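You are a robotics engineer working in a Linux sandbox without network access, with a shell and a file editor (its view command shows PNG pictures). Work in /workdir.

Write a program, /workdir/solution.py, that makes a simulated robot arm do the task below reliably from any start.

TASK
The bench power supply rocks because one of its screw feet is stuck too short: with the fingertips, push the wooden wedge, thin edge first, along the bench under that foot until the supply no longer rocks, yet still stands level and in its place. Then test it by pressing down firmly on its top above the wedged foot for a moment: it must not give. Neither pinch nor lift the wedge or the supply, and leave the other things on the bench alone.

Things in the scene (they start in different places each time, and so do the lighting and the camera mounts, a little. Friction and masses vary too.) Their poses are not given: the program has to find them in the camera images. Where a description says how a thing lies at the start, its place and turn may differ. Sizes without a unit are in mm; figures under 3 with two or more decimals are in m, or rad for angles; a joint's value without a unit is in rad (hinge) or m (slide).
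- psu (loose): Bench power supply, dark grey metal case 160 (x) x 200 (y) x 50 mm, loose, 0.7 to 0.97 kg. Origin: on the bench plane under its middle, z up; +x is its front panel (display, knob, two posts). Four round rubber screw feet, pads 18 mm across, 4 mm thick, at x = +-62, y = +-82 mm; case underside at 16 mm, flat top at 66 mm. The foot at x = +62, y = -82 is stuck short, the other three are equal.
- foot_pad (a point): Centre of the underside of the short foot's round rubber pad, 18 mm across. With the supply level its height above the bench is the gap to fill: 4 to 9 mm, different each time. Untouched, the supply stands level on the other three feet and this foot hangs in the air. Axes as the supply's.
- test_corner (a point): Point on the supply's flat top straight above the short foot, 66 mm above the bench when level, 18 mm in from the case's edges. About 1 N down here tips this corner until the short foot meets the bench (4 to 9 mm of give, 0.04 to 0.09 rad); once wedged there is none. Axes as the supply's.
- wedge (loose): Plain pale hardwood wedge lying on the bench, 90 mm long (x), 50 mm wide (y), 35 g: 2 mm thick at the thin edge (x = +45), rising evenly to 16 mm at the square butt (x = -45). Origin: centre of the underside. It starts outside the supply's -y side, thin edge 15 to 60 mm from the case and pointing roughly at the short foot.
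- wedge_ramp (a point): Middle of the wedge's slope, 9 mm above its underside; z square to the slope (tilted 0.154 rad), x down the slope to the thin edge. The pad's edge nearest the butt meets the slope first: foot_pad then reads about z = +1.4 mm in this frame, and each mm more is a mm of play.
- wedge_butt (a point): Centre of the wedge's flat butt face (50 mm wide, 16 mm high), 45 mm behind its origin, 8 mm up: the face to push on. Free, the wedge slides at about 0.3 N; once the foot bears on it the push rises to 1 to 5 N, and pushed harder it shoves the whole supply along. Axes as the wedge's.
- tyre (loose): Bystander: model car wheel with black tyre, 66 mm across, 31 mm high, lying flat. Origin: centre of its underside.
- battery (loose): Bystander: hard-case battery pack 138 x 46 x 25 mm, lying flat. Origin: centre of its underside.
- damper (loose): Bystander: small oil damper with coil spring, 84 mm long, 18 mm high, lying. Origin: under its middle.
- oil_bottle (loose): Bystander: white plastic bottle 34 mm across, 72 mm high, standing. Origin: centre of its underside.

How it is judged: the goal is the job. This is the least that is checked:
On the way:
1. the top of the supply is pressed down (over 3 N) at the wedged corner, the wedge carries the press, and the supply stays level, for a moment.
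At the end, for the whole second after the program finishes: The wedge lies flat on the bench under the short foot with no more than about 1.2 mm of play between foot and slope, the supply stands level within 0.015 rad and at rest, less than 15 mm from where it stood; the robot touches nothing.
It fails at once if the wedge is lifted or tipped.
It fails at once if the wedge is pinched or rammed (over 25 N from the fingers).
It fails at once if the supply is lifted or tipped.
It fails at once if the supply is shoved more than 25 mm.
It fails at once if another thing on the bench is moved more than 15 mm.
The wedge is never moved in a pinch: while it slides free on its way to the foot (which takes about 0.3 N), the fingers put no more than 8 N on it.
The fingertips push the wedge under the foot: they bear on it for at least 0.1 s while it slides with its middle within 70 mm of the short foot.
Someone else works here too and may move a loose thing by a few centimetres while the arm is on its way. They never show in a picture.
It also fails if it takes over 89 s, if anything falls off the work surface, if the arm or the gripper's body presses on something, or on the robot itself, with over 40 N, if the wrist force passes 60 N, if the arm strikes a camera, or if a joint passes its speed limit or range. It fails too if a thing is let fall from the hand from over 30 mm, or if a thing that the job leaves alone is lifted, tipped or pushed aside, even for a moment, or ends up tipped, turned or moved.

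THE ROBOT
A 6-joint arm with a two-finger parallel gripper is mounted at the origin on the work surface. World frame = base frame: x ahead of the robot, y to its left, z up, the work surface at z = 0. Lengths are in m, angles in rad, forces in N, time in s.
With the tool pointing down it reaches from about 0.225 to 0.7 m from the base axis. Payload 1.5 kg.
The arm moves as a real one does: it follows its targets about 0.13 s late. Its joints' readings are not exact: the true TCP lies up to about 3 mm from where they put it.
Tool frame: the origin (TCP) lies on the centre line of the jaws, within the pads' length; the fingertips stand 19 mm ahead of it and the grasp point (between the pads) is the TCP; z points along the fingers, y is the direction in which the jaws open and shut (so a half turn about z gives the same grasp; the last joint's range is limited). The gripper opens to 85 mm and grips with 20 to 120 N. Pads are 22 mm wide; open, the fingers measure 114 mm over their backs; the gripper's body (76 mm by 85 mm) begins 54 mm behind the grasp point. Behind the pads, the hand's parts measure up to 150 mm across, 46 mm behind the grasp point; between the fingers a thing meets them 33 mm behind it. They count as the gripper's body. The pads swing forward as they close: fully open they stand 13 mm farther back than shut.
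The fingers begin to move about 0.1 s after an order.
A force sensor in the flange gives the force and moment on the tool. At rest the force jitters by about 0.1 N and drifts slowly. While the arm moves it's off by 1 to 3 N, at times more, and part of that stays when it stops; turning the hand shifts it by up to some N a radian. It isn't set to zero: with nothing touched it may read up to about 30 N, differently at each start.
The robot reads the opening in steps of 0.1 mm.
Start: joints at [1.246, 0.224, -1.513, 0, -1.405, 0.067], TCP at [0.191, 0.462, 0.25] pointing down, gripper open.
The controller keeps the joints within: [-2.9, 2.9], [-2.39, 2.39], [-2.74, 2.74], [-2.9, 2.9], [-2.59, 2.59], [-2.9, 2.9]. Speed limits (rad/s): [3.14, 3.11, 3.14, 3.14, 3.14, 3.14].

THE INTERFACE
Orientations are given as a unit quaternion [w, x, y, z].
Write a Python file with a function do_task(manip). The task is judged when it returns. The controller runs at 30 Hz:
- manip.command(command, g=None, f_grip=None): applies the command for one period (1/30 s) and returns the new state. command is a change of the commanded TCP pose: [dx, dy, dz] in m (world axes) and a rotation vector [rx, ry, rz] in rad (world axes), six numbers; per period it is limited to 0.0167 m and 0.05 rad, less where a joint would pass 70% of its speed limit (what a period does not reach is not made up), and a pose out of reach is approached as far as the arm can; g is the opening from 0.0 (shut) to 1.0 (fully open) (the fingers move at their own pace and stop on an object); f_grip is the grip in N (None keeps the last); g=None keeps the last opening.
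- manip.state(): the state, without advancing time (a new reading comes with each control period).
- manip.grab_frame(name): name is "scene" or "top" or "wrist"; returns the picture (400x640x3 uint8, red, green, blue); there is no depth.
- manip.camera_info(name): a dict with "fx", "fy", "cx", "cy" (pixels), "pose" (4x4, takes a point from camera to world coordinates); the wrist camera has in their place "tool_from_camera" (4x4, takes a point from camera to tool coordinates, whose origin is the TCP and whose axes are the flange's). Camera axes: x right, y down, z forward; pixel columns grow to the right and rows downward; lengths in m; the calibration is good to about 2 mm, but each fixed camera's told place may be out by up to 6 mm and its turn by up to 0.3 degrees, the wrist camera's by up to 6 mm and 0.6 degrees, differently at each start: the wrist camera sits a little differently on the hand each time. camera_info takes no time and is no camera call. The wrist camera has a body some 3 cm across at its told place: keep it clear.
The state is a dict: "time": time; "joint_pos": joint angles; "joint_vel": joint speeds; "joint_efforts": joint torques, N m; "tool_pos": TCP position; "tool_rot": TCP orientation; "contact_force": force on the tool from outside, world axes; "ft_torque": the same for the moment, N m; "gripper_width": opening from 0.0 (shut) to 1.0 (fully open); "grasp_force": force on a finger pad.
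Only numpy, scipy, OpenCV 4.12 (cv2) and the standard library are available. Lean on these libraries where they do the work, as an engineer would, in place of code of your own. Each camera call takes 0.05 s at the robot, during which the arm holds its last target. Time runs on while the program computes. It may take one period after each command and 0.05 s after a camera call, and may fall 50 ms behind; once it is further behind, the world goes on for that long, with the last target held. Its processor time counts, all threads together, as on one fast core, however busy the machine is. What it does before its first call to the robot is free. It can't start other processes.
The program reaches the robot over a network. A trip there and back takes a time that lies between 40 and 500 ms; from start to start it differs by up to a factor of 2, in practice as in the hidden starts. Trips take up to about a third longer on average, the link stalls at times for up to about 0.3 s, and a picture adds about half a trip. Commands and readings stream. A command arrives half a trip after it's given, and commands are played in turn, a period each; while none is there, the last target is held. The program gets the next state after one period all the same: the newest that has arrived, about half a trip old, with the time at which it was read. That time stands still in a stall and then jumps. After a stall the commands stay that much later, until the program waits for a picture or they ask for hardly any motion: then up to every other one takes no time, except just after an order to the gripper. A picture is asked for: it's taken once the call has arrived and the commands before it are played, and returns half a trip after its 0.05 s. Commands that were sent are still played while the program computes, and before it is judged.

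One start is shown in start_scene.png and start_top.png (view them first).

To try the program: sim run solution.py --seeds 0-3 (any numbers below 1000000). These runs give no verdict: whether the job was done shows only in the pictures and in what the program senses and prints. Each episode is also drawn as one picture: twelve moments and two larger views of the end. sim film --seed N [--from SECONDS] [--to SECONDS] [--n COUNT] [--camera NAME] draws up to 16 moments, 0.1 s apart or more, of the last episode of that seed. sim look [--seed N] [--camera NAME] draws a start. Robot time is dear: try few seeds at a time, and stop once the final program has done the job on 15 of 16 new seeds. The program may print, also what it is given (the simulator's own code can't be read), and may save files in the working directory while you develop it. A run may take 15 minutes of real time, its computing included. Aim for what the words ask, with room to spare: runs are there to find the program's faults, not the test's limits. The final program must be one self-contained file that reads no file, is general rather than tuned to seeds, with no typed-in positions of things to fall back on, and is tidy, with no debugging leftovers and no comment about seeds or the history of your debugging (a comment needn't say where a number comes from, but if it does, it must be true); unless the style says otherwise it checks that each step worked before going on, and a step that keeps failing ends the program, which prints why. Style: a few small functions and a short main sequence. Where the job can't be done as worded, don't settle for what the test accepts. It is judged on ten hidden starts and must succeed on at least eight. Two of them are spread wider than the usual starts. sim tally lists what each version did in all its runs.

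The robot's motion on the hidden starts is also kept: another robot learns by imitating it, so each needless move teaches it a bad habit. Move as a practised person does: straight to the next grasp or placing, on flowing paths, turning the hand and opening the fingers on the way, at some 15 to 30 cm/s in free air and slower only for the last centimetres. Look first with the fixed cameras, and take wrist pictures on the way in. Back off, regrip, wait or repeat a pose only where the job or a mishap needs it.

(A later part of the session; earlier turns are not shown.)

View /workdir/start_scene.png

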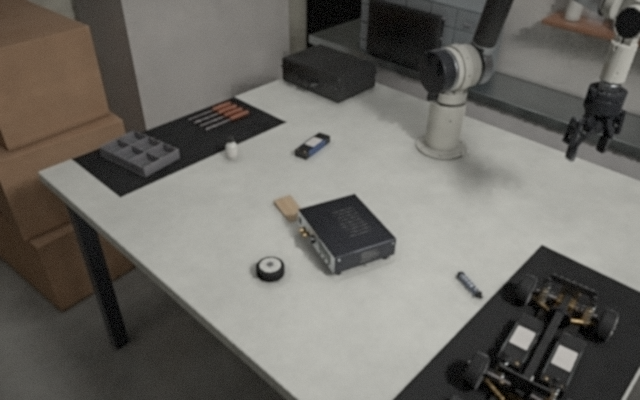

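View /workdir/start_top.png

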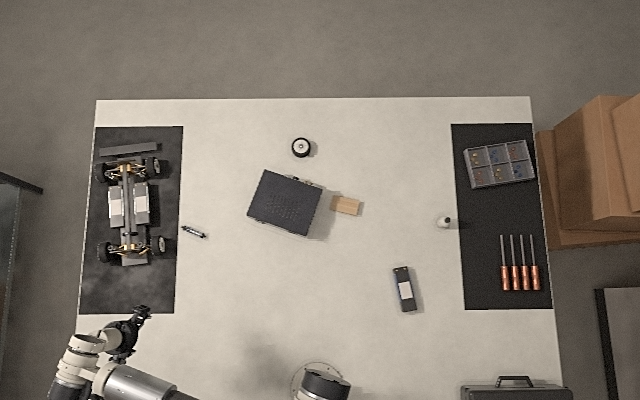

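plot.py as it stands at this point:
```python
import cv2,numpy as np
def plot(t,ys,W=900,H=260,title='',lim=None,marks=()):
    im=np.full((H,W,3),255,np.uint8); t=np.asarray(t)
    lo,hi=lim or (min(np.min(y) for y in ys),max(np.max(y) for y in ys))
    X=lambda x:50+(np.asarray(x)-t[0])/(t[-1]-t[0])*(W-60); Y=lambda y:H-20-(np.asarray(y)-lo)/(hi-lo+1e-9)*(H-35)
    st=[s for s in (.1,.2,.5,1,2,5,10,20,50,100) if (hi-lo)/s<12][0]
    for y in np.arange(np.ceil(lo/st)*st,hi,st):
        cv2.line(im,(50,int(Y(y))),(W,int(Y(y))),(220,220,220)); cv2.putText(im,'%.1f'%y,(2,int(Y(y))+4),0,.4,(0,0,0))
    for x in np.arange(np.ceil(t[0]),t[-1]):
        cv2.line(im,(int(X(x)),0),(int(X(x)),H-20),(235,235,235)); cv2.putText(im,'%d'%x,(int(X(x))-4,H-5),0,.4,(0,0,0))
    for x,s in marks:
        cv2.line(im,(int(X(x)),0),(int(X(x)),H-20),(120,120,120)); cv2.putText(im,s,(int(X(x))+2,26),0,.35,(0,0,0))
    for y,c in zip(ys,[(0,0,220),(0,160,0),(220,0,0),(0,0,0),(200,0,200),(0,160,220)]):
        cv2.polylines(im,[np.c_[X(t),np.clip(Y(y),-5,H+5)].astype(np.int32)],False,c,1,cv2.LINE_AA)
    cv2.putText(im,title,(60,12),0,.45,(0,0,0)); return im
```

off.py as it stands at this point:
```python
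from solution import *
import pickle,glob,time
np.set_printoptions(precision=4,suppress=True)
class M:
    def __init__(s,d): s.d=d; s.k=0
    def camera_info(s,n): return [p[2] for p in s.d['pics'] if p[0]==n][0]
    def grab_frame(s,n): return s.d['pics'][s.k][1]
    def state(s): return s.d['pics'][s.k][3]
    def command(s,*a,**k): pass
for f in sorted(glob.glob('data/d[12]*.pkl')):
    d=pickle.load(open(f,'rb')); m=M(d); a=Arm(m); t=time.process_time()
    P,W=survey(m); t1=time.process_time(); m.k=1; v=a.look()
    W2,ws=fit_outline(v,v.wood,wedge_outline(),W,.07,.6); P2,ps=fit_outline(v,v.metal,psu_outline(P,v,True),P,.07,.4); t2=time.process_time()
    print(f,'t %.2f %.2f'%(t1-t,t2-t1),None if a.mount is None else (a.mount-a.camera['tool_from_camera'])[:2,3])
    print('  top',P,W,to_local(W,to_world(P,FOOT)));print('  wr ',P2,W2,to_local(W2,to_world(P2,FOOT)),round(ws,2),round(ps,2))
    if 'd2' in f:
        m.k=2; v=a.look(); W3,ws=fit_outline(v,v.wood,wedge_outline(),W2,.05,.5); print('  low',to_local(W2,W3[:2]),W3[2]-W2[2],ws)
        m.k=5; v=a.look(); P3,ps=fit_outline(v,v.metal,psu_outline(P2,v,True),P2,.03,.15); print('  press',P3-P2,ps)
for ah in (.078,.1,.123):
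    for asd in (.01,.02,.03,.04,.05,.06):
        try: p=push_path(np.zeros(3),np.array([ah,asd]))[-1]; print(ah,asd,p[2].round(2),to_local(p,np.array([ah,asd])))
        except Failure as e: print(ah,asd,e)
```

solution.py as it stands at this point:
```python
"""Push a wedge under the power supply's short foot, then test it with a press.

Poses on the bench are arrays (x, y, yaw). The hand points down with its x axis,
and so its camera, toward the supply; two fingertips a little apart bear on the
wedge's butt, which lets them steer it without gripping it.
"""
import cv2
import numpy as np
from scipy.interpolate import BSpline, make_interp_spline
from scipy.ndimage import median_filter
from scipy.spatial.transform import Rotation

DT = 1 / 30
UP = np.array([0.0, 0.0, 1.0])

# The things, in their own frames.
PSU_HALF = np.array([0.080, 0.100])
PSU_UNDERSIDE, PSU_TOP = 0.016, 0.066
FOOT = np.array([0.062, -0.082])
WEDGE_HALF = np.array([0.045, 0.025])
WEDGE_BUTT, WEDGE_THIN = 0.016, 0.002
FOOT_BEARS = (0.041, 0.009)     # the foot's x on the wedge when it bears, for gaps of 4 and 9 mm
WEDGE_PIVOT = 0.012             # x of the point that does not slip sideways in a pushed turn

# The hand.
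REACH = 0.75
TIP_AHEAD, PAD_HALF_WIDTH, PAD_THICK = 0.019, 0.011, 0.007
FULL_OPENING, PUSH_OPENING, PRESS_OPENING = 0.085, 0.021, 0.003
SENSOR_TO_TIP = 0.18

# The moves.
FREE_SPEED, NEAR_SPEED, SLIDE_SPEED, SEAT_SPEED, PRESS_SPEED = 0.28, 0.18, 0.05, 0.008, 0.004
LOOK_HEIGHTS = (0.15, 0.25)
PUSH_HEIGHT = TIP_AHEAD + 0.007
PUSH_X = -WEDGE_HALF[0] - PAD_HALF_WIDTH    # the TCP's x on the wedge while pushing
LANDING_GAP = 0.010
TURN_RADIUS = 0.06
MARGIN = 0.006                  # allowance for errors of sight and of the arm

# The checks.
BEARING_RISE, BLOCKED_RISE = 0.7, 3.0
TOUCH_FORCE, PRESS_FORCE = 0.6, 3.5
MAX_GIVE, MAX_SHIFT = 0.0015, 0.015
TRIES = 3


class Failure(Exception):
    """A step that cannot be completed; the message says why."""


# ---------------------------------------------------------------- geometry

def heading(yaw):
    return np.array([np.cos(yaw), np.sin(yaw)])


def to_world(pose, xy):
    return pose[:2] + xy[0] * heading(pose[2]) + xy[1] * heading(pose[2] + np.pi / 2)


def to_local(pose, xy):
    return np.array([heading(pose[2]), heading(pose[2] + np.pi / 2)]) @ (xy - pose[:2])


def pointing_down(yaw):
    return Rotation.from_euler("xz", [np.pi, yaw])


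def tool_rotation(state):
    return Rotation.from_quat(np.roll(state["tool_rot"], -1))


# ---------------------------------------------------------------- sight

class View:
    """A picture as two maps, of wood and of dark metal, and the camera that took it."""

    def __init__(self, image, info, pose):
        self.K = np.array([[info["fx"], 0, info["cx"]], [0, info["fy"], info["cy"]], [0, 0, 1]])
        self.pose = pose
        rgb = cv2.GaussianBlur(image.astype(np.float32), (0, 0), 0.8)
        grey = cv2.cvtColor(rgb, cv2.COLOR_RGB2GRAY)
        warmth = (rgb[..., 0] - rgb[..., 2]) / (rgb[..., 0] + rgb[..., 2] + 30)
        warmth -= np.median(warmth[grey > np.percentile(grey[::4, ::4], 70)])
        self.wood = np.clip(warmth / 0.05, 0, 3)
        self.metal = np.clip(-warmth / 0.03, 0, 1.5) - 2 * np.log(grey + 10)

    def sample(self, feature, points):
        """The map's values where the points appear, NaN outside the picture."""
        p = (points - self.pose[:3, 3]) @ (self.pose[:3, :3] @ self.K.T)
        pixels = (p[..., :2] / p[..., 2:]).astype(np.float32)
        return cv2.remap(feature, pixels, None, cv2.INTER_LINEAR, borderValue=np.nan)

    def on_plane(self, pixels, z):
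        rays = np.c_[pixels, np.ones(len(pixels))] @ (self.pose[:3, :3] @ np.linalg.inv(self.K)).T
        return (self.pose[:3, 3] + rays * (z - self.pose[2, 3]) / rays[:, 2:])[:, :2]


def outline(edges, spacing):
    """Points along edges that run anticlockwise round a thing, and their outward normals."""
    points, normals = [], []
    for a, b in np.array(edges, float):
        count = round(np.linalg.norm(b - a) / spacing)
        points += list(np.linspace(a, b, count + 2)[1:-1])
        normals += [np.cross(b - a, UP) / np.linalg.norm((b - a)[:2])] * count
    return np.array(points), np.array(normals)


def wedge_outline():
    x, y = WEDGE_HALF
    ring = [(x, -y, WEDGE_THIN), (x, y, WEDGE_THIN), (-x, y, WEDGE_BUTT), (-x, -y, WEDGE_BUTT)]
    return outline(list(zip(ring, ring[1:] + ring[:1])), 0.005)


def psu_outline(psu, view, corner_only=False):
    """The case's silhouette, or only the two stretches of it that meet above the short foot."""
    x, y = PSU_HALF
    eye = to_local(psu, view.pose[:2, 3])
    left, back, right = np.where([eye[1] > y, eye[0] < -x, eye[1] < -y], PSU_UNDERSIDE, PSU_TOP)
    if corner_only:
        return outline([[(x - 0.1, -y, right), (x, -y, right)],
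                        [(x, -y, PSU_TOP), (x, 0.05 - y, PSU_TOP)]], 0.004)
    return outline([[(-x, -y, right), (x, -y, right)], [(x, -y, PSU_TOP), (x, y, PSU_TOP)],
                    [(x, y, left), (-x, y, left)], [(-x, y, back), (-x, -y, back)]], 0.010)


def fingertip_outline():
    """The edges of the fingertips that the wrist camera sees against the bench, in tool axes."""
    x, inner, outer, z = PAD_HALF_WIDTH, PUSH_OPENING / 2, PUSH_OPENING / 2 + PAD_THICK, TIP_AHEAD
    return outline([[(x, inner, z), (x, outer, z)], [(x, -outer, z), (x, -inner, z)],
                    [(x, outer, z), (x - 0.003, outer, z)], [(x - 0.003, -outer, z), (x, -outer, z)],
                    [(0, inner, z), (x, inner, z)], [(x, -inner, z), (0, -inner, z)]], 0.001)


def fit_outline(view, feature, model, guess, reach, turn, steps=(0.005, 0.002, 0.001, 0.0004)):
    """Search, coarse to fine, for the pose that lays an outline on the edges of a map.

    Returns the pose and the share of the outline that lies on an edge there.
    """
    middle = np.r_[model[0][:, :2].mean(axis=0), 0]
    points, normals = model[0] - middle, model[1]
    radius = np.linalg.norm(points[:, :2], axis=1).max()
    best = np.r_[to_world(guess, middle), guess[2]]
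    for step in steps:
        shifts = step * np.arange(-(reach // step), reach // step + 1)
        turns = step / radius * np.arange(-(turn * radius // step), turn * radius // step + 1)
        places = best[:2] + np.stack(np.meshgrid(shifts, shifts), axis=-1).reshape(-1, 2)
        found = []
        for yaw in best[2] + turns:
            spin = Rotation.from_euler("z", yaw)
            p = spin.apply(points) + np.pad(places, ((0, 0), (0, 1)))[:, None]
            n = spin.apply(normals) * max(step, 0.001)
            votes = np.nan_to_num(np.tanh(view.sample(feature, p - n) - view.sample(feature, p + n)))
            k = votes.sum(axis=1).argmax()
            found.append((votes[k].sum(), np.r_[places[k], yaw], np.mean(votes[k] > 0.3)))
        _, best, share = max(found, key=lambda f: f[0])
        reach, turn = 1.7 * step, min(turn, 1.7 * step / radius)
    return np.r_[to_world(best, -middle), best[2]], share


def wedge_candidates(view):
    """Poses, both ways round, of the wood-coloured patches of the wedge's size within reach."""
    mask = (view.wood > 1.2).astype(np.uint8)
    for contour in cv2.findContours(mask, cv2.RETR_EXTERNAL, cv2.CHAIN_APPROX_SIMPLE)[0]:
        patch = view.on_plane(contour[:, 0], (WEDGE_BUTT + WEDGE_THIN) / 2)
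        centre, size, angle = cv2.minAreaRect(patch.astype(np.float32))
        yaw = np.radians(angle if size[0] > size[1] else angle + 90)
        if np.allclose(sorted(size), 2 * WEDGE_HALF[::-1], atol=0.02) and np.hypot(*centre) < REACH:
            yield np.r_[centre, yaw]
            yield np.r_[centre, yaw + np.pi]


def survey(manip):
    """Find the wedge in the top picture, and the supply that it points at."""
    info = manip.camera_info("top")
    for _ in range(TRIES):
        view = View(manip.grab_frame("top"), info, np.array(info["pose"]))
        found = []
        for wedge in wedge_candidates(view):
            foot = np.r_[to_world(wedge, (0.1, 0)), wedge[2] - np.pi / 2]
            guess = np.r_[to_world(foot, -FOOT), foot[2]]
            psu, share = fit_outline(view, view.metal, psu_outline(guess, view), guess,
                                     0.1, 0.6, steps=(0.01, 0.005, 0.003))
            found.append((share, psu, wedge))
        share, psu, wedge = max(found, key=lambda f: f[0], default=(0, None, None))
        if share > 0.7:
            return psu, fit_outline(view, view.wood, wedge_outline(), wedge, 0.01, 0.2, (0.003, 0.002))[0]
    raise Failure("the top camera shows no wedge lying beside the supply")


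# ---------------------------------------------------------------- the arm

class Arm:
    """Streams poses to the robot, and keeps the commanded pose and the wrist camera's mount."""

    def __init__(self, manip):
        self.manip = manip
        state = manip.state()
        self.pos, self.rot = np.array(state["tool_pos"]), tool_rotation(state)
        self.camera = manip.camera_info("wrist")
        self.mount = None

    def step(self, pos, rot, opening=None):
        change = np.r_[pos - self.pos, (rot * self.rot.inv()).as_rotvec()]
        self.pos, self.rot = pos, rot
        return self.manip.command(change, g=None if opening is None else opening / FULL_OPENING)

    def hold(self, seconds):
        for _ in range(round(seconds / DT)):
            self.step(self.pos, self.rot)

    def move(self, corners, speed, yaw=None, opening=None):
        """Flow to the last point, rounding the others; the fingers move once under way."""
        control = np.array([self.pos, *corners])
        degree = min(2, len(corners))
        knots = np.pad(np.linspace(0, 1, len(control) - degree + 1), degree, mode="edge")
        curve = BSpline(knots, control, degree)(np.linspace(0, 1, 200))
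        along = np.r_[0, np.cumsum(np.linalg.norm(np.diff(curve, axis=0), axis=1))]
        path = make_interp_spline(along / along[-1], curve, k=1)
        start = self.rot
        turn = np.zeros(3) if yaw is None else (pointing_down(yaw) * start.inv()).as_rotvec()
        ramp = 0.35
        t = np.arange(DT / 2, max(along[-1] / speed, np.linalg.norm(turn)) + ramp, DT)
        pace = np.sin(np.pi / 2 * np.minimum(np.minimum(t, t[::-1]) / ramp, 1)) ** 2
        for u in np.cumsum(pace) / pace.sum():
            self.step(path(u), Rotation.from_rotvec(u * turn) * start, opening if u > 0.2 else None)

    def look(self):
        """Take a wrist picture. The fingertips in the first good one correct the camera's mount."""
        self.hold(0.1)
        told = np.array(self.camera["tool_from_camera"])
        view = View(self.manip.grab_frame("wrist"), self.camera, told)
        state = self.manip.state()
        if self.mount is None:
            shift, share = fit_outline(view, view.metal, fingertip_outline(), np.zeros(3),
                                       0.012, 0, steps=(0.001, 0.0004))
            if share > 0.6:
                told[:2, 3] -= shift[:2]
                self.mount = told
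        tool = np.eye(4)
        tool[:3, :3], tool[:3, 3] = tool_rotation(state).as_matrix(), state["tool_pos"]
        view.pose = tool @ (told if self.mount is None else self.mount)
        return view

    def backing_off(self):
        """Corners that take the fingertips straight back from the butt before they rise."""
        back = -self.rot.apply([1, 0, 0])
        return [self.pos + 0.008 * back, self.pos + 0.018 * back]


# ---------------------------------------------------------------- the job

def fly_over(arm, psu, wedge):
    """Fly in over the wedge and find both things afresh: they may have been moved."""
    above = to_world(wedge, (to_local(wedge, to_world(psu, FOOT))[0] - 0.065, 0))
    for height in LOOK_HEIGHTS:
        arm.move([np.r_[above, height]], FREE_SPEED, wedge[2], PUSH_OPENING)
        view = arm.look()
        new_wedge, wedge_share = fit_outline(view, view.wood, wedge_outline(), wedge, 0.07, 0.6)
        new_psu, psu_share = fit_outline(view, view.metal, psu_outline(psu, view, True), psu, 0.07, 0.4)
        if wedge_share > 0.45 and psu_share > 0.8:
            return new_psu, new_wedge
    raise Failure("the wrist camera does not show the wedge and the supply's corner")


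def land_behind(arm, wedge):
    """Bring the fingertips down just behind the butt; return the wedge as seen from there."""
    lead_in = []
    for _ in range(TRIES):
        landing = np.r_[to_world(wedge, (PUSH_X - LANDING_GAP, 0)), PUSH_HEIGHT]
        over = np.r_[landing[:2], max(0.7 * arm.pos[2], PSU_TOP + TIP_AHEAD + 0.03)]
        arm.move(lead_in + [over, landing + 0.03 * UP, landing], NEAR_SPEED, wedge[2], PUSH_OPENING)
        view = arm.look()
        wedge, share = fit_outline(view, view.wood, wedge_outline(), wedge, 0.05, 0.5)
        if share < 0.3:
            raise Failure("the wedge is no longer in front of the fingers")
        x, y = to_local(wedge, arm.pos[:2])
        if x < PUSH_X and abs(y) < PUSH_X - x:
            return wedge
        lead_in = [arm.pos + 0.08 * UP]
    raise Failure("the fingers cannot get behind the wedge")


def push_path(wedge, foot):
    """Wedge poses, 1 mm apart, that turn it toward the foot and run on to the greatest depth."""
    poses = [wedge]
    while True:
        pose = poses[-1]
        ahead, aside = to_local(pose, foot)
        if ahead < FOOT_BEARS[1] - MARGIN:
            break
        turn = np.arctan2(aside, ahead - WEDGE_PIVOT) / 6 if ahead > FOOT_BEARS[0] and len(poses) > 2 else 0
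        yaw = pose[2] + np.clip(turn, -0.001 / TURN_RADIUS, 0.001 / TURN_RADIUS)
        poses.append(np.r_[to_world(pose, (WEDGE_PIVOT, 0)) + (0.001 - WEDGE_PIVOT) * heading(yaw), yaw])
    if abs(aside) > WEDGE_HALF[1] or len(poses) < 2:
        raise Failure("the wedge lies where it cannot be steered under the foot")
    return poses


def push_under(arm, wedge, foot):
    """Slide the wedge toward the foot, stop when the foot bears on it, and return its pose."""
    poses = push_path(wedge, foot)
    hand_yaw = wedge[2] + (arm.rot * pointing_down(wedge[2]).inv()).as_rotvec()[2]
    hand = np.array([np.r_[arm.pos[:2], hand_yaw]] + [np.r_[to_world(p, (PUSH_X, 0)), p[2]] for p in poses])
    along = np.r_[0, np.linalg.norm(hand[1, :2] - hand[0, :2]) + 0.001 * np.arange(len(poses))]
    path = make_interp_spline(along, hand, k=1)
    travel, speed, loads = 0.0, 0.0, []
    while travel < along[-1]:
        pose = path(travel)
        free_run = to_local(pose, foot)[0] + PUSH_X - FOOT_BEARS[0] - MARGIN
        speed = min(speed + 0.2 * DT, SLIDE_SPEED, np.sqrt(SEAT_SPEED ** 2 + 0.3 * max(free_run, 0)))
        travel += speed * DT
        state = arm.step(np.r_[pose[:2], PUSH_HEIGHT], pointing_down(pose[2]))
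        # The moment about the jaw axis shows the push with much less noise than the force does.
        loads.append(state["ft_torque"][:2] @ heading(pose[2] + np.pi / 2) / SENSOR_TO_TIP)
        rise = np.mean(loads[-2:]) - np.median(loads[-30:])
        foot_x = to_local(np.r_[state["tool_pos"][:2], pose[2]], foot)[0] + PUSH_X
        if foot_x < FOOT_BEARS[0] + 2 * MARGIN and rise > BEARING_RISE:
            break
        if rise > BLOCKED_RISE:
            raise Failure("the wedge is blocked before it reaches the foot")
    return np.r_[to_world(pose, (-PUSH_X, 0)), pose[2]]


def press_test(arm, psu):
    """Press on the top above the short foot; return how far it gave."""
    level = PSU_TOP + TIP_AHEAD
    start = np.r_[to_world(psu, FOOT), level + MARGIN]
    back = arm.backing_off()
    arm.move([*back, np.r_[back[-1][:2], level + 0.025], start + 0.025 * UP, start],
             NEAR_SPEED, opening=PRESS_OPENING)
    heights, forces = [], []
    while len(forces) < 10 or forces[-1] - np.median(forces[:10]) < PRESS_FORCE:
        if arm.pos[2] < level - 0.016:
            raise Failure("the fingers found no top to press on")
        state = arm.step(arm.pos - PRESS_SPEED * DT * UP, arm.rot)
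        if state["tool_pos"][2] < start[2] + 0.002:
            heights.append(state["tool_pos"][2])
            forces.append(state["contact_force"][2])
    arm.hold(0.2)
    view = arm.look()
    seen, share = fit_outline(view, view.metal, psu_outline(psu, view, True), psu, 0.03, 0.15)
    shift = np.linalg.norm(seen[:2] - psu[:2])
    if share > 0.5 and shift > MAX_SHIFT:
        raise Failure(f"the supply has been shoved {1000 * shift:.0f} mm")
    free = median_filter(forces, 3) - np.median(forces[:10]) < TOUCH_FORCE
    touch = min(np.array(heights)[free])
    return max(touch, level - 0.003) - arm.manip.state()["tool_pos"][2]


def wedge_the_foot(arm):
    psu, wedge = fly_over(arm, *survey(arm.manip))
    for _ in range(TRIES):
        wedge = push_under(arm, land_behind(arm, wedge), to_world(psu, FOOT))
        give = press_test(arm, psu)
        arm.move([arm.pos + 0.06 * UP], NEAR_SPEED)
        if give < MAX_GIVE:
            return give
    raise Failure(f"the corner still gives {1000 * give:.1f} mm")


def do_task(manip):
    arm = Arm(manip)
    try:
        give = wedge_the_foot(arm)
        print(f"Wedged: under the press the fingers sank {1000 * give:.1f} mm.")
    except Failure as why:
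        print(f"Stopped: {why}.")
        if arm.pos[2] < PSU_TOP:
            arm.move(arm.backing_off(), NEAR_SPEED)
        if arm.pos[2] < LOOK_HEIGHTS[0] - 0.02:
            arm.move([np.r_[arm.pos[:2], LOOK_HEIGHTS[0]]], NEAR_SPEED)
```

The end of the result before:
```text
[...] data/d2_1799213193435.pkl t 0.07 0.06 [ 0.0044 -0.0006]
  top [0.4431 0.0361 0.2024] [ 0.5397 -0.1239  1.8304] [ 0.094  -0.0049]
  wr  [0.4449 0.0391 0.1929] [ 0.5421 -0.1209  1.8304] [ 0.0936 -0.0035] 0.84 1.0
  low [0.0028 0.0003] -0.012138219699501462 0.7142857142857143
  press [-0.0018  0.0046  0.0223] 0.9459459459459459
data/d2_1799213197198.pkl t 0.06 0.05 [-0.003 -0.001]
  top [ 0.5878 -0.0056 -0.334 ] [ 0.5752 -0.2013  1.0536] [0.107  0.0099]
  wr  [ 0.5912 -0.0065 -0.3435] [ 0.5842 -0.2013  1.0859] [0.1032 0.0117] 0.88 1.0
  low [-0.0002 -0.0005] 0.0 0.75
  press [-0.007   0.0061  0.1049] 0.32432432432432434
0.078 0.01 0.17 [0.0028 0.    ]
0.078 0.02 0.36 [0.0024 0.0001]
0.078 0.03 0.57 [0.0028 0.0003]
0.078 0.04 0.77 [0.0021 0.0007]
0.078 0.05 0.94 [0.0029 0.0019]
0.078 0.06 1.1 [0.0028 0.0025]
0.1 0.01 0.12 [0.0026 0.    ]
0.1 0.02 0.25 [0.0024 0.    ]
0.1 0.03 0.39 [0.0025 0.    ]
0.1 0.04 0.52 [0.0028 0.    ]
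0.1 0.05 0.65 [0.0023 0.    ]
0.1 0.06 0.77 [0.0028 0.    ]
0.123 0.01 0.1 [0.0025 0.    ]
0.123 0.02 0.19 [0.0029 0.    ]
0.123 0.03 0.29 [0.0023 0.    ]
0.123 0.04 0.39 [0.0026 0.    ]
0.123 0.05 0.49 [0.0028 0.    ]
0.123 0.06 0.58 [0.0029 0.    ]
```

```bash
cd /workdir; python3 - <<'E'
s=open('solution.py').read()
a=s.index('    arm.hold(0.2)\n'); b=s.index('def do_task')
s=s[:a]+'''    zero = np.median(forces[:10])
    touch = min(np.array(heights)[median_filter(forces, 3) - zero < TOUCH_FORCE])
    arm.hold(PRESS_TIME)
    give = max(touch, level - HEIGHT_ERROR) - arm.manip.state()["tool_pos"][2]
    arm.move([np.r_[start[:2], LOOK_HEIGHTS[0]]], NEAR_SPEED)
    return give


def corner_shift(arm, psu):
    """How far the wedged corner now is from where it stood; NaN if it cannot be made out."""
    view = arm.look()
    seen, share = fit_outline(view, view.metal, psu_outline(psu, view, True), psu, 0.04, 0.2)
    return np.linalg.norm(to_world(seen, FOOT) - to_world(psu, FOOT)) if share > 0.6 else np.nan


def wedge_the_foot(arm):
    psu, wedge = fly_over(arm, *survey(arm.manip))
    for _ in range(TRIES):
        wedge = land_behind(arm, wedge)
        wedge = push_under(arm, wedge, to_world(psu, FOOT))
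        give = press_test(arm, psu)
        shift = corner_shift(arm, psu)
        if shift > MAX_SHIFT:
            raise Failure(f"the supply has been shoved {1000 * shift:.0f} mm")
        if give < MAX_GIVE:
            return give, shift
    raise Failure(f"the corner still gives {1000 * give:.1f} mm")


'''+s[b:]
s=s.replace('''        give = wedge_the_foot(arm)
        print(f"Wedged: under the press the fingers sank {1000 * give:.1f} mm.")''','''        give, shift = wedge_the_foot(arm)
        print(f"Wedged: the press sank {1000 * give:.1f} mm; the corner has shifted {1000 * shift:.1f} mm.")''')
s=s.replace("TOUCH_FORCE, PRESS_FORCE = 0.6, 3.5","TOUCH_FORCE, PRESS_FORCE, PRESS_TIME = 0.6, 3.5, 0.8")
s=s.replace("SENSOR_TO_TIP = 0.18\n","SENSOR_TO_TIP = 0.18\nHEIGHT_ERROR = 0.003\n")
open('solution.py','w').write(s)
s=open('off.py').read()
s=s[:s.index('for ah in')].replace("m.k=5; v=a.look(); P3,ps=fit_outline(v,v.metal,psu_outline(P2,v,True),P2,.03,.15); print('  press',P3-P2,ps)",
"""m.k=6; v=a.look(); P3,ps=fit_outline(v,v.metal,psu_outline(P2,v,True),P2,.04,.2); print('  end',to_local(P2,to_world(P3,FOOT))-FOOT,P3[2]-P2[2],ps)
        m.k=3; v=a.look(); g=np.r_[m.state()['tool_pos'][:2]+0.056*heading(W2[2]),W2[2]]; W4,ws=fit_outline(v,v.wood,wedge_outline(),g,.01,.1); print('  contact',to_local(W4,m.state()['tool_pos'][:2]),W4[2]-W2[2],ws)""").replace('d[12]','d2')
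open('off.py','w').write(s)
E
python3 off.py
```

```text
data/d2_1799213192218.pkl t 0.07 0.06 [0.0034 0.003 ]
  top [ 0.5468  0.0568 -0.6709] [ 0.4722 -0.151   1.0221] [ 0.1272 -0.0068]
  wr  [ 0.5495  0.0563 -0.6645] [ 0.4772 -0.149   0.9897] [ 0.1244 -0.0027] 0.84 0.95
  low [0.0012 0.0025] -0.00404607323316708 0.7142857142857143
  end [-0.0014  0.0041] 0.006359818025894581 1.0
  contact [-0.0577 -0.0014] 0.008092146466334271 0.6428571428571429
data/d2_1799213193361.pkl t 0.06 0.06 [-0.0006  0.0004]
  top [ 0.5519  0.1817 -0.0095] [0.6068 0.0126 1.643 ] [ 0.0858 -0.0125]
  wr  [0.556  0.1828 0.    ] [0.6162 0.0146 1.6753] [ 0.0856 -0.0107] 0.89 1.0
  low [ 0.0013 -0.0007] -0.00404607323316708 0.7142857142857143
  end [0.0003 0.0067] 0.006359818025894628 1.0
  contact [-0.0578  0.0017] -0.016184292932668543 0.42857142857142855
data/d2_1799213193435.pkl t 0.06 0.06 [ 0.0044 -0.0006]
  top [0.4431 0.0361 0.2024] [ 0.5397 -0.1239  1.8304] [ 0.094  -0.0049]
  wr  [0.4449 0.0391 0.1929] [ 0.5421 -0.1209  1.8304] [ 0.0936 -0.0035] 0.84 1.0
  low [0.0028 0.0003] -0.012138219699501462 0.7142857142857143
  end [-0.0006  0.0042] 0.0 1.0
  contact [-0.0576  0.0001] 0.012138219699501462 0.30357142857142855
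data/d2_1799213197198.pkl t 0.07 0.06 [-0.003 -0.001]
  top [ 0.5878 -0.0056 -0.334 ] [ 0.5752 -0.2013  1.0536] [0.107  0.0099]
  wr  [ 0.5912 -0.0065 -0.3435] [ 0.5842 -0.2013  1.0859] [0.1032 0.0117] 0.88 1.0
  low [-0.0002 -0.0005] 0.0 0.75
  end [0.0078 0.0578] 0.12083654249199799 0.5405405405405406
  contact [-0.0575  0.0015] 0.0 0.75
```

```bash
cd /workdir; cat > wrap.txt <<'E'

import pickle,time
_do=do_task
def _trace(name):
    f=globals()[name]
    def g(*a,**k):
        _D['tag']=name
        r=f(*a,**k); _D['ret'].append((name,r))
        print('%5.1f'%_D['m'].state()['time'],name,r, to_local(r[1],to_world(r[0],FOOT)) if name in('survey','fly_over') else to_local(r,a[2]) if name=='push_under' else '')
        return r
    globals()[name]=g
_D={'log':[],'pics':[],'ret':[],'tag':''}
for _n in ('survey','fly_over','land_behind','push_under','press_test','corner_shift'): _trace(_n)
class _Rec:
    def __init__(s,m): s.m=m; s.p=np.array(m.state()['tool_pos'])
    def state(s): return s.m.state()
    def camera_info(s,n): return s.m.camera_info(n)
    def grab_frame(s,n):
        im=s.m.grab_frame(n); _D['pics'].append((n,im,s.m.camera_info(n),s.m.state(),s.p.copy())); return im
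    def command(s,c,**k):
        st=s.m.command(c,**k); s.p=s.p+c[:3]; _D['log'].append((_D['tag'],s.p.copy(),st)); return st
def do_task(m):
    np.set_printoptions(precision=4,suppress=True)
    _D['m']=m
    try: _do(_Rec(m))
    finally:
        del _D['m']; pickle.dump(_D,open('data/d3_%d.pkl'%int(time.time()*1000),'wb'))
E
cat > v6.py <<'E'
import cv2,numpy as np,pickle,glob,sys
from plot import plot
r=[];q=[]
for f in sorted(glob.glob('data/d3*.pkl'))[-int(sys.argv[1]):]:
  d=pickle.load(open(f,'rb')); L=d['log']; R=dict(d['ret']); a=R['push_under'][2]
  M=np.array([[np.cos(a),np.sin(a),0],[-np.sin(a),np.cos(a),0],[0,0,1]])
  t=np.array([l[2]['time'] for l in L]); F=np.array([l[2]['contact_force'] for l in L])@M.T;T=np.array([l[2]['ft_torque'] for l in L])@M.T
  P=np.array([l[2]['tool_pos'] for l in L])@M.T; C=np.array([l[1] for l in L])@M.T
  tags=[l[0] for l in L]; mk=[(t[i],tags[i]) for i in range(1,len(L)) if tags[i]!=tags[i-1]]
  k=tags.index('push_under'); e=tags.index('press_test')+30; p=e+20
  r.append(np.hstack([plot(t[k:e],[*(F[k:e]-F[k]).T,(T[k:e,1]-T[k,1])/0.18,P[k:e,2]*1000-26,(P[k:e,0]-P[k:e,0].max())*1000],lim=(-6,6),marks=mk,H=300,title=str(R['survey'][0].round(3))),plot(t[p:],[*(F[p:]-F[p]).T,np.clip(P[p:,2]*1000-85,-9,9),np.clip(C[p:,2]*1000-85,-9,9)],marks=mk,H=300)]))
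  q.append(np.hstack([d['pics'][k][1][:,100:480,::-1] for k in (1,2,-1)]))
cv2.imwrite('m.png',np.vstack(r))
if len(q)%2: q.append(q[0]*0)
cv2.imwrite('m2.png',cv2.resize(np.vstack([np.hstack(q[i:i+2]) for i in range(0,len(q),2)]),None,fx=.8,fy=.8,interpolation=cv2.INTER_AREA))
E
cat solution.py wrap.txt > dev3.py; sim run dev3.py --seeds 0,5,8,9 ; python3 v6.py 4
```

View /workdir/m.png

View /workdir/m2.png

```text
seed 0: ran (19.87 s, 0.14 s of it while the program computed)
  peaks (forces smoothed over 0.04 s; joint_speed as a share of its limit): {'wrist_N': 17.03, 'joint_speed': 0.24}
  printed:
      0.5 survey (array([ 0.4884, -0.0347, -0.3037]), array([ 0.5008, -0.2259,  1.2476])) [0.0966 0.0089]
      4.3 fly_over (array([ 0.4858, -0.0364, -0.2878]), array([ 0.5022, -0.2275,  1.3083])) [0.0968 0.0055]
      6.5 land_behind [ 0.5018 -0.2249  1.2962] 
     12.5 push_under [ 0.52   -0.1426  1.3711] [0.0102 0.    ]
     17.7 press_test 0.0005273329552925726 
     18.4 corner_shift 0.003400000000000014 
    Wedged: the press sank 0.5 mm; the corner has shifted 3.4 mm.
seed 5: ran (18.15 s, 0.15 s of it while the program computed)
  peaks (forces smoothed over 0.04 s; joint_speed as a share of its limit): {'wrist_N': 20.09, 'joint_speed': 0.23}
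  printed:
      0.6 survey (array([ 0.5878, -0.0056, -0.334 ]), array([ 0.5752, -0.2013,  1.0536])) [0.107  0.0099]
      4.6 fly_over (array([ 0.5914, -0.0071, -0.3435]), array([ 0.5842, -0.2023,  1.0859])) [0.1036 0.0117]
      6.8 land_behind [ 0.5846 -0.2023  1.0859] 
     10.2 push_under [ 0.6112 -0.136   1.2295] [0.0327 0.    ]
     15.8 press_test 0.0006293857775064027 
     16.6 corner_shift 0.006127062533743191 
    Wedged: the press sank 0.6 mm; the corner has shifted 6.1 mm.
seed 8: ran (20.28 s, 0.17 s of it while the program computed)
  peaks (forces smoothed over 0.04 s; joint_speed as a share of its limit): {'wrist_N': 23.09, 'joint_speed': 0.24}
  printed:
      0.6 survey (array([ 0.4213,  0.0961, -0.2192]), array([ 0.4405, -0.1031,  1.2699])) [0.1079 0.009 ]
      4.0 fly_over (array([ 0.4265,  0.0959, -0.2256]), array([ 0.4445, -0.0991,  1.2213])) [0.1033 0.012 ]
      6.1 land_behind [ 0.4429 -0.0961  1.2294] 
     12.8 push_under [ 0.4671 -0.0042  1.3354] [0.0065 0.    ]
     18.0 press_test 0.0005985910300612268 
     18.8 corner_shift 0.007477608718284642 
    Wedged: the press sank 0.6 mm; the corner has shifted 7.5 mm.
seed 9: ran (18.79 s, 0.17 s of it while the program computed)
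  peaks (forces smoothed over 0.04 s; joint_speed as a share of its limit): {'wrist_N': 16.37, 'joint_speed': 0.24}
  printed:
      0.6 survey (array([0.5055, 0.0822, 0.1812]), array([ 0.6022, -0.071 ,  1.5525])) [0.0833 0.0224]
      4.1 fly_over (array([0.4991, 0.0802, 0.2035]), array([ 0.6002, -0.0694,  1.6132])) [0.0828 0.0203]
      6.1 land_behind [ 0.6008 -0.0694  1.6212] 
     11.3 push_under [ 0.5819 -0.0013  1.9536] [0.0148 0.    ]
     16.5 press_test 0.00043928618988108015 
     17.3 corner_shift 0.004242640687119367 
    Wedged: the press sank 0.4 mm; the corner has shifted 4.2 mm.
seed 0 drawn, picture: /workdir/pics/film_14_0.png
seed 5 drawn, picture: /workdir/pics/film_14_5.png
seed 8 drawn, picture: /workdir/pics/film_14_8.png
seed 9 drawn, picture: /workdir/pics/film_14_9.png
4 run
```

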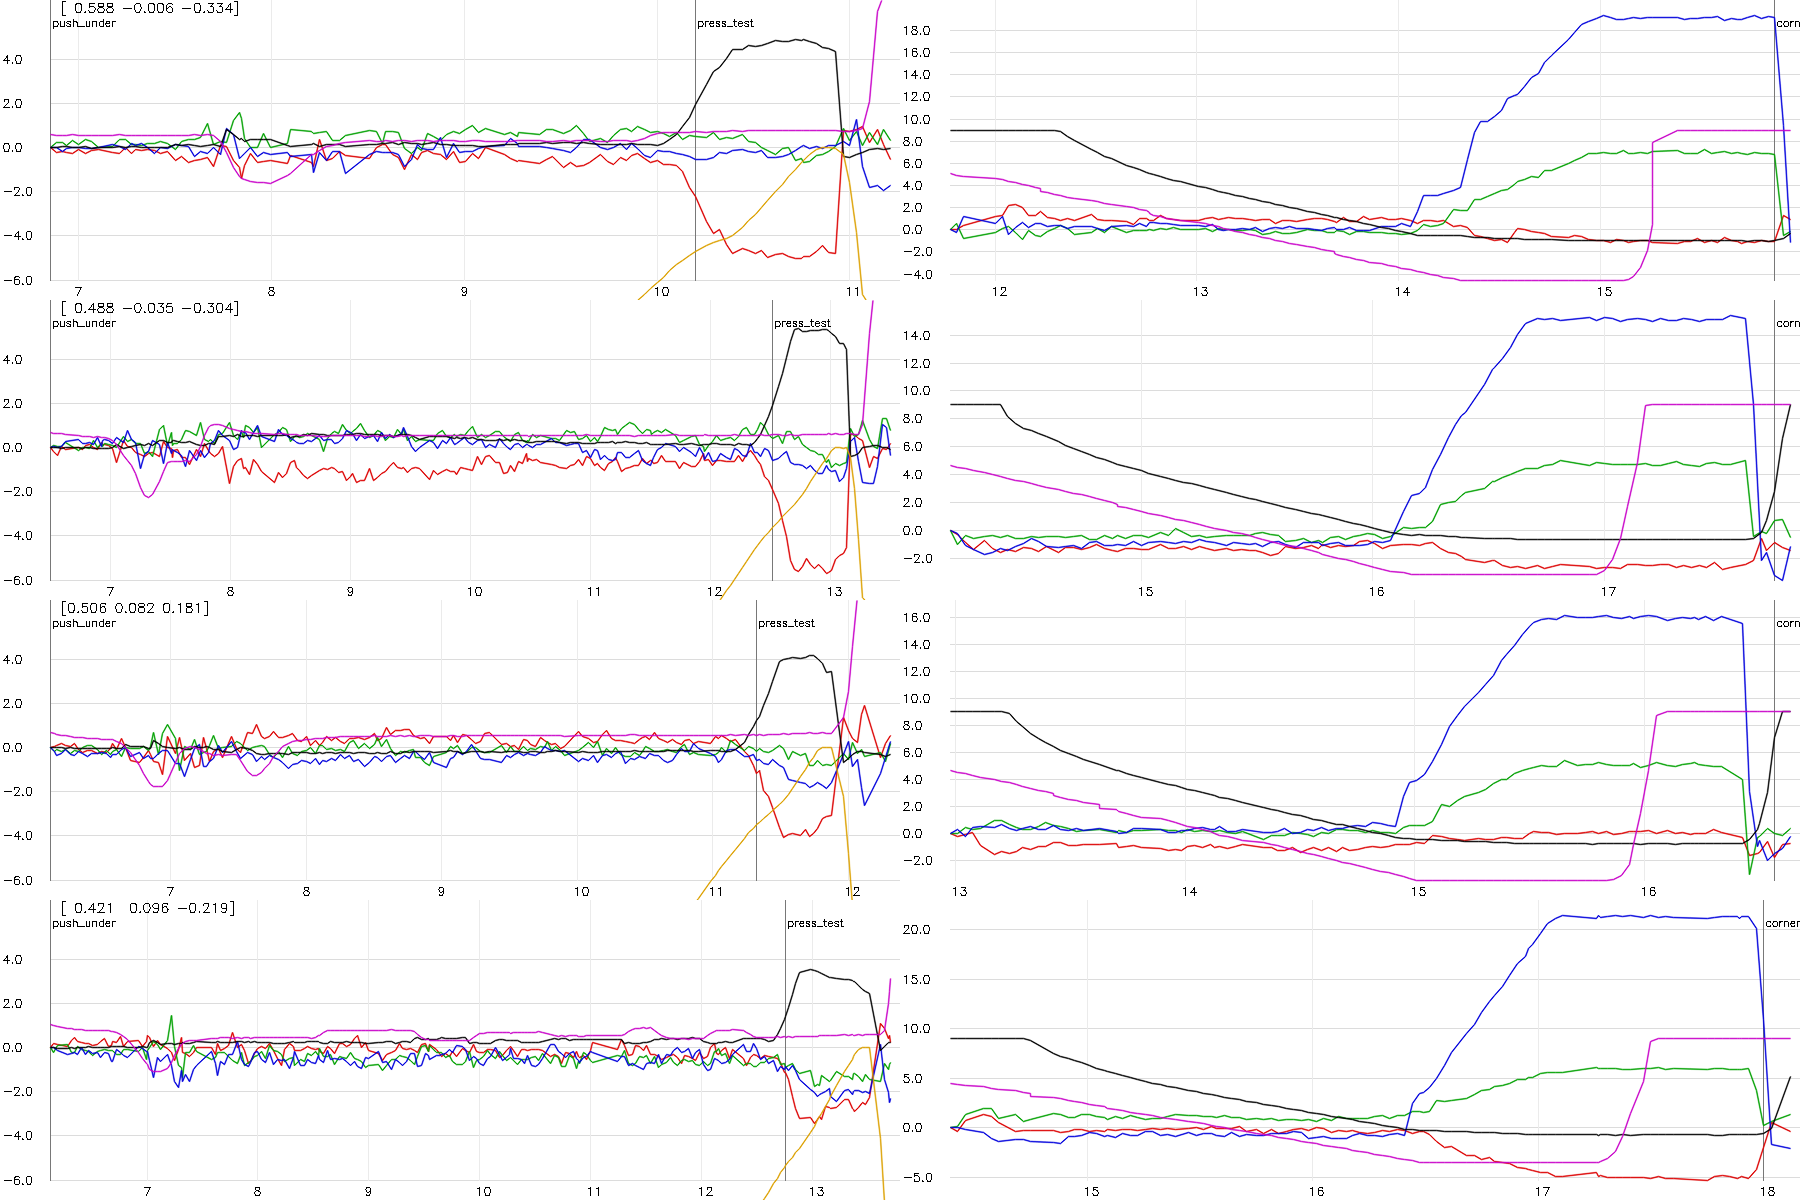

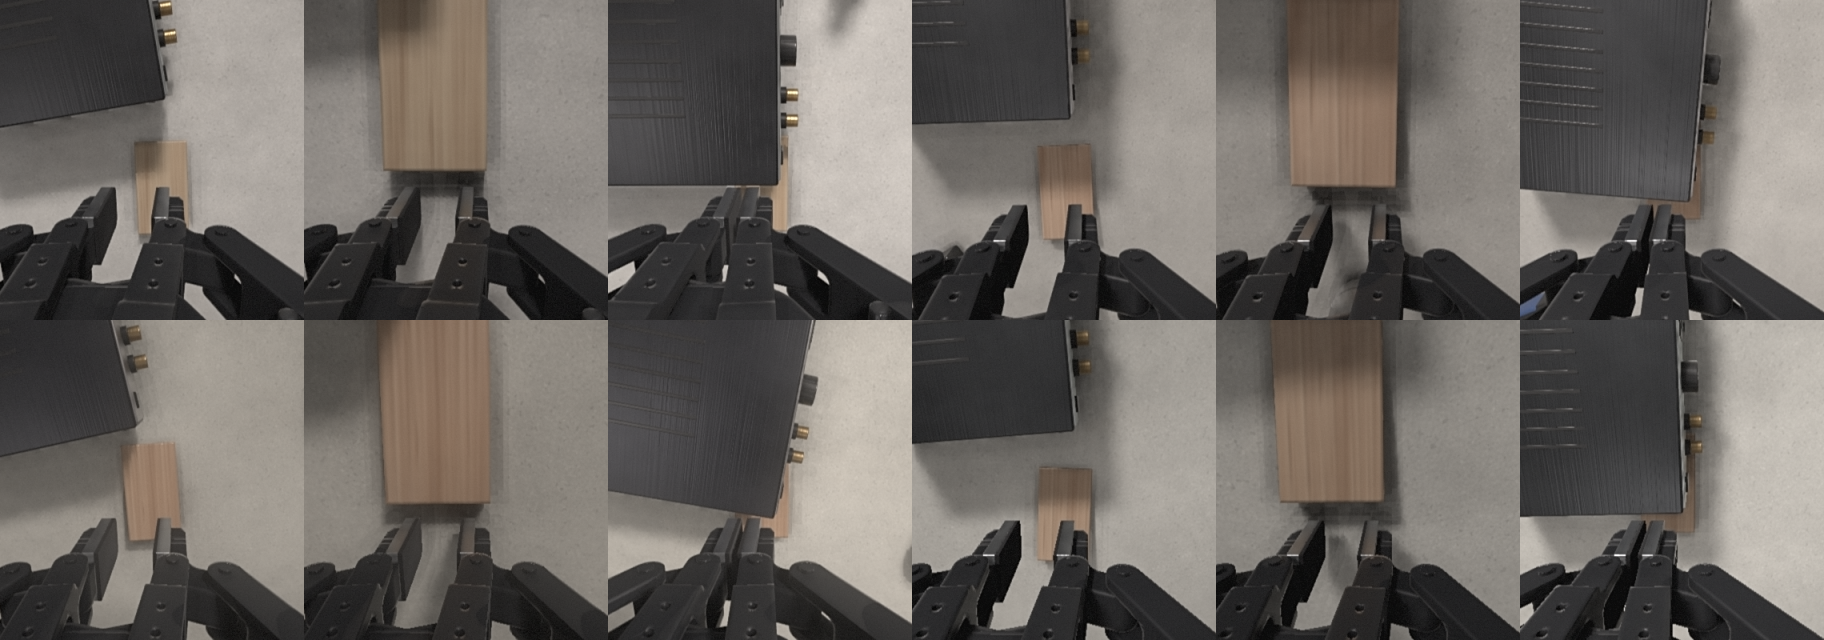

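View /workdir/pics/film_14_0.png

```bash
cd /workdir; python3 - <<'E'
s=open('solution.py').read()
old=s[s.index('    poses = [wedge]\n'):s.index('    if abs(aside) >')]
new='''    poses, turn, most = [wedge], 0.0, PATH_STEP / TURN_RADIUS
    ahead, aside = to_local(wedge, foot)
    while ahead > FOOT_BEARS[1] - MARGIN:
        steering = len(poses) > 2 and ahead > FOOT_BEARS[0]
        wanted = np.arctan2(aside, ahead - WEDGE_PIVOT) / 10 if steering else 0
        turn += (np.clip(wanted, -most, most) - turn) / 3
        yaw = poses[-1][2] + turn
        pivot = to_world(poses[-1], (WEDGE_PIVOT, 0)) + PATH_STEP * heading(yaw)
        poses.append(np.r_[pivot - WEDGE_PIVOT * heading(yaw), yaw])
        ahead, aside = to_local(poses[-1], foot)
'''
s=s.replace(old,new).replace("TURN_RADIUS = 0.06\n","PATH_STEP, TURN_RADIUS = 0.001, 0.06\n").replace("+ 0.001 * np.arange(len(poses))","+ PATH_STEP * np.arange(len(poses))").replace("Wedge poses, 1 mm apart, that","Wedge poses, a step apart, that")
open('solution.py','w').write(s)
E
python3 -c "
from solution import *
for ah in (.06,.078,.1,.123):
    for asd in (.01,.02,.04,.06):
        try: p=push_path(np.zeros(3),np.array([ah,asd]))[-1]; print(ah,asd,p[2].round(2),to_local(p,np.array([ah,asd])).round(4))
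        except Failure as e: print(ah,asd,e)
"
cat > mis.txt <<'E'

_s=survey
def survey(m):
    p,w=_s(m); g=np.random.default_rng(int(abs(p[0])*1e6)); a=g.uniform(0,6.28); d=np.r_[0.04*heading(a),g.uniform(-.2,.2)]
    print('true',p,w,to_local(w,to_world(p,FOOT)))
    if g.random()<.5: print('fake psu',d); return p+d,w
    print('fake wedge',d); return p,w+d
_pp=push_path; _n1=[0]
def push_path(w,f):
    p=_pp(w,f); _n1[0]+=1
    return p if _n1[0]>1 else [q for q in p if to_local(q,f)[0]>0.038]
E
cat solution.py mis.txt wrap.txt > dev3.py; sim run dev3.py --seeds 10-13 ; python3 v6.py 4
```

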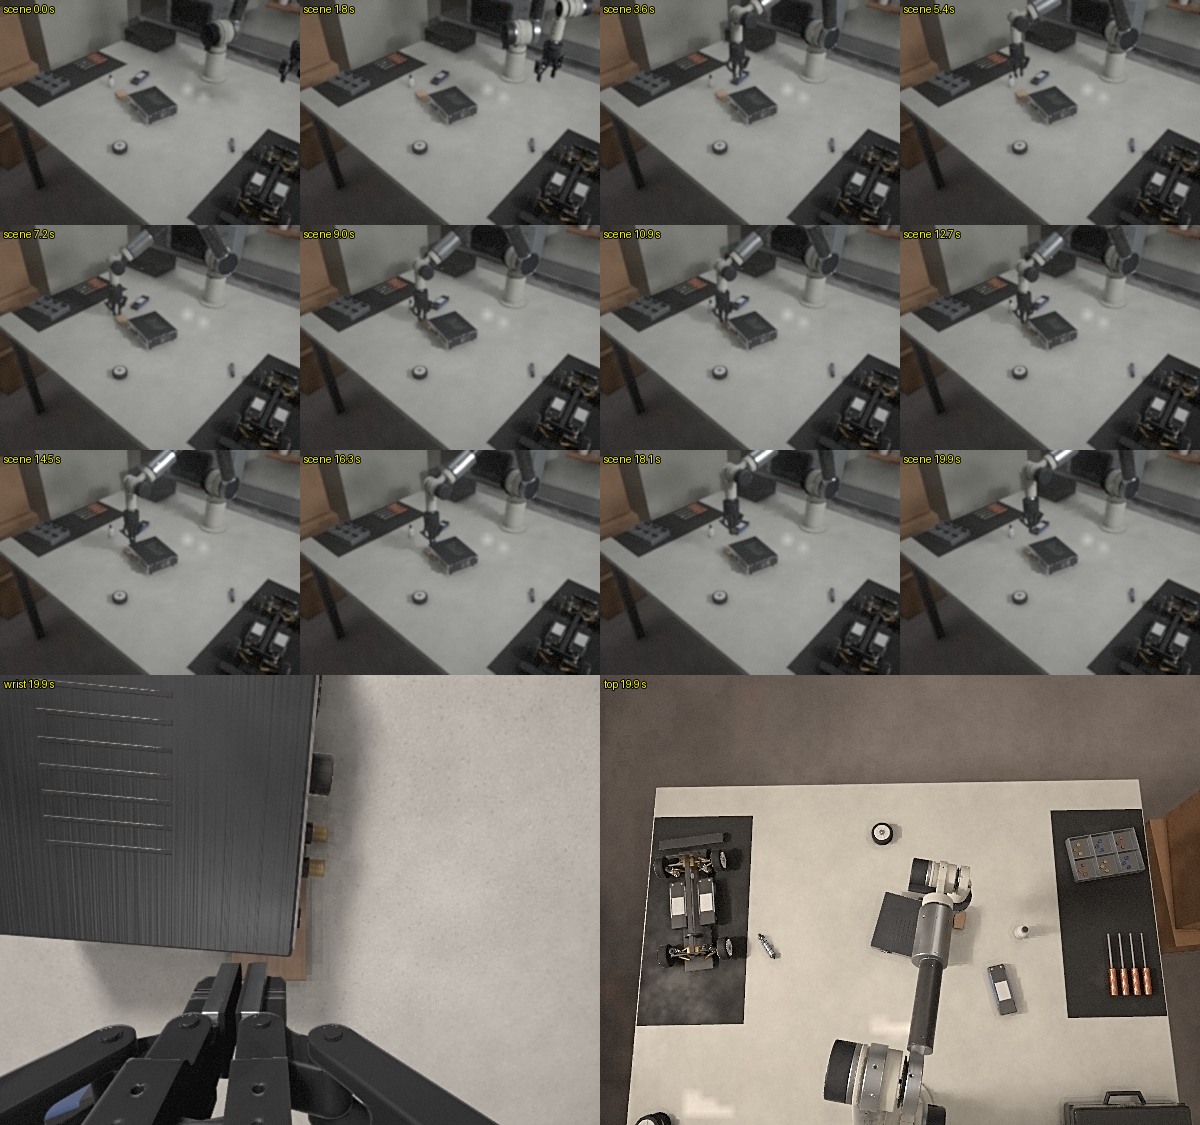

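```text
0.06 0.01 0.24 [0.0022 0.0011]
0.06 0.02 0.37 [0.0027 0.0067]
0.06 0.04 0.53 [0.0026 0.0202]
0.06 0.06 the wedge lies where it cannot be steered under the foot
0.078 0.01 0.18 [0.0029 0.0001]
0.078 0.02 0.38 [0.0025 0.0002]
0.078 0.04 0.79 [0.0027 0.0016]
0.078 0.06 1.12 [0.0029 0.0039]
0.1 0.01 0.13 [0.0026 0.    ]
0.1 0.02 0.26 [0.0025 0.    ]
0.1 0.04 0.54 [0.0021 0.    ]
0.1 0.06 0.8 [0.0024 0.    ]
0.123 0.01 0.1 [0.0025 0.    ]
0.123 0.02 0.2 [0.0029 0.    ]
0.123 0.04 0.4 [0.0027 0.    ]
0.123 0.06 0.6 [0.0022 0.    ]
seed 10: ran (28.21 s, 0.11 s of it while the program computed)
  peaks (forces smoothed over 0.04 s; joint_speed as a share of its limit): {'wrist_N': 17.25, 'joint_speed': 0.26}
  printed:
    true [0.4624 0.1304 0.0416] [ 0.5219 -0.043   1.5758] [ 0.094  -0.0063]
    fake psu [ 0.0371 -0.0149 -0.1425]
      0.4 survey (array([ 0.4995,  0.1154, -0.1009]), array([ 0.5219, -0.043 ,  1.5758])) [ 0.0705 -0.0313]
      3.8 fly_over (array([0.4637, 0.128 , 0.0581]), array([ 0.5285, -0.0416,  1.6082])) [ 0.0912 -0.0053]
      5.9 land_behind [ 0.5279 -0.0396  1.6001] 
      8.2 push_under [0.5285 0.0112 1.5224] [ 0.0386 -0.    ]
     14.1 press_test 0.002885184728308343 
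     14.8 corner_shift 0.00363297984951684 
     16.9 land_behind [0.5289 0.0122 1.5305] 
     20.7 push_under [0.5297 0.0322 1.5305] [0.0176 0.    ]
     26.0 press_test 0.0004868767437903043 
     26.8 corner_shift 0.00678792269699441 
    Wedged: the press sank 0.5 mm; the corner has shifted 6.8 mm.
seed 11: ran (16.92 s, 0.12 s of it while the program computed)
  peaks (forces smoothed over 0.04 s; joint_speed as a share of its limit): {'wrist_N': 20.13, 'joint_speed': 0.23}
  printed:
    true [ 0.4866  0.0177 -0.7483] [ 0.3998 -0.1802  0.9252] [ 0.1224 -0.0035]
    fake psu [0.0275 0.029  0.1576]
      0.5 survey (array([ 0.5142,  0.0467, -0.5908]), array([ 0.3998, -0.1802,  0.9252])) [ 0.1716 -0.0211]
      3.7 fly_over (array([ 0.4972,  0.0189, -0.7339]), array([ 0.4152, -0.1792,  0.9737])) [ 0.1202 -0.0066]
      6.3 land_behind [ 0.4136 -0.1788  0.9737] 
      9.3 push_under [ 0.4642 -0.1132  0.8895] [ 0.0382 -0.    ]
     14.7 press_test 0.0006359023630409522 
     15.4 corner_shift 0.000999670119083372 
    Wedged: the press sank 0.6 mm; the corner has shifted 1.0 mm.
seed 12: ran (15.08 s, 0.11 s of it while the program computed)
  peaks (forces smoothed over 0.04 s; joint_speed as a share of its limit): {'wrist_N': 12.42, 'joint_speed': 0.23}
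  printed:
    true [ 0.5266  0.2042 -0.3221] [0.522  0.0171 1.3351] [ 0.0959 -0.0155]
    fake wedge [ 0.0255 -0.0308  0.1193]
      0.3 survey (array([ 0.5266,  0.2042, -0.3221]), array([ 0.5474, -0.0137,  1.4543])) [0.121  0.0021]
      3.3 fly_over (array([ 0.53  ,  0.2012, -0.3221]), array([0.5274, 0.0159, 1.3734])) [ 0.0931 -0.0175]
      5.2 land_behind [0.5284 0.0165 1.3613] 
      7.7 push_under [0.5467 0.069  1.1364] [ 0.0384 -0.    ]
     13.1 press_test 0.001292421402806887 
     13.7 corner_shift 0.0008485281374239599 
    Wedged: the press sank 1.3 mm; the corner has shifted 0.8 mm.
seed 13: ran (15.94 s, 0.11 s of it while the program computed)
  peaks (forces smoothed over 0.04 s; joint_speed as a share of its limit): {'wrist_N': 15.4, 'joint_speed': 0.23}
  printed:
    true [ 0.5404  0.1781 -0.0155] [ 0.6057 -0.0045  1.621 ] [ 0.0998 -0.0005]
    fake wedge [ 0.0207  0.0342 -0.1412]
      0.4 survey (array([ 0.5404,  0.1781, -0.0155]), array([0.6263, 0.0297, 1.4798])) [0.0629 0.031 ]
      3.8 fly_over (array([ 0.5367,  0.1766, -0.0124]), array([ 0.6057, -0.0023,  1.6821])) [ 0.0964 -0.0027]
      5.8 land_behind [ 0.6047 -0.0023  1.674 ] 
      8.3 push_under [0.6001 0.0553 1.6333] [ 0.0386 -0.    ]
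     13.7 press_test 0.000494189737853673 
     14.5 corner_shift 0.0023374968086984768 
    Wedged: the press sank 0.5 mm; the corner has shifted 2.3 mm.
seed 10 drawn, picture: /workdir/pics/film_18_10.png
seed 11 drawn, picture: /workdir/pics/film_18_11.png
seed 12 drawn, picture: /workdir/pics/film_18_12.png
seed 13 drawn, picture: /workdir/pics/film_18_13.png
4 run
```

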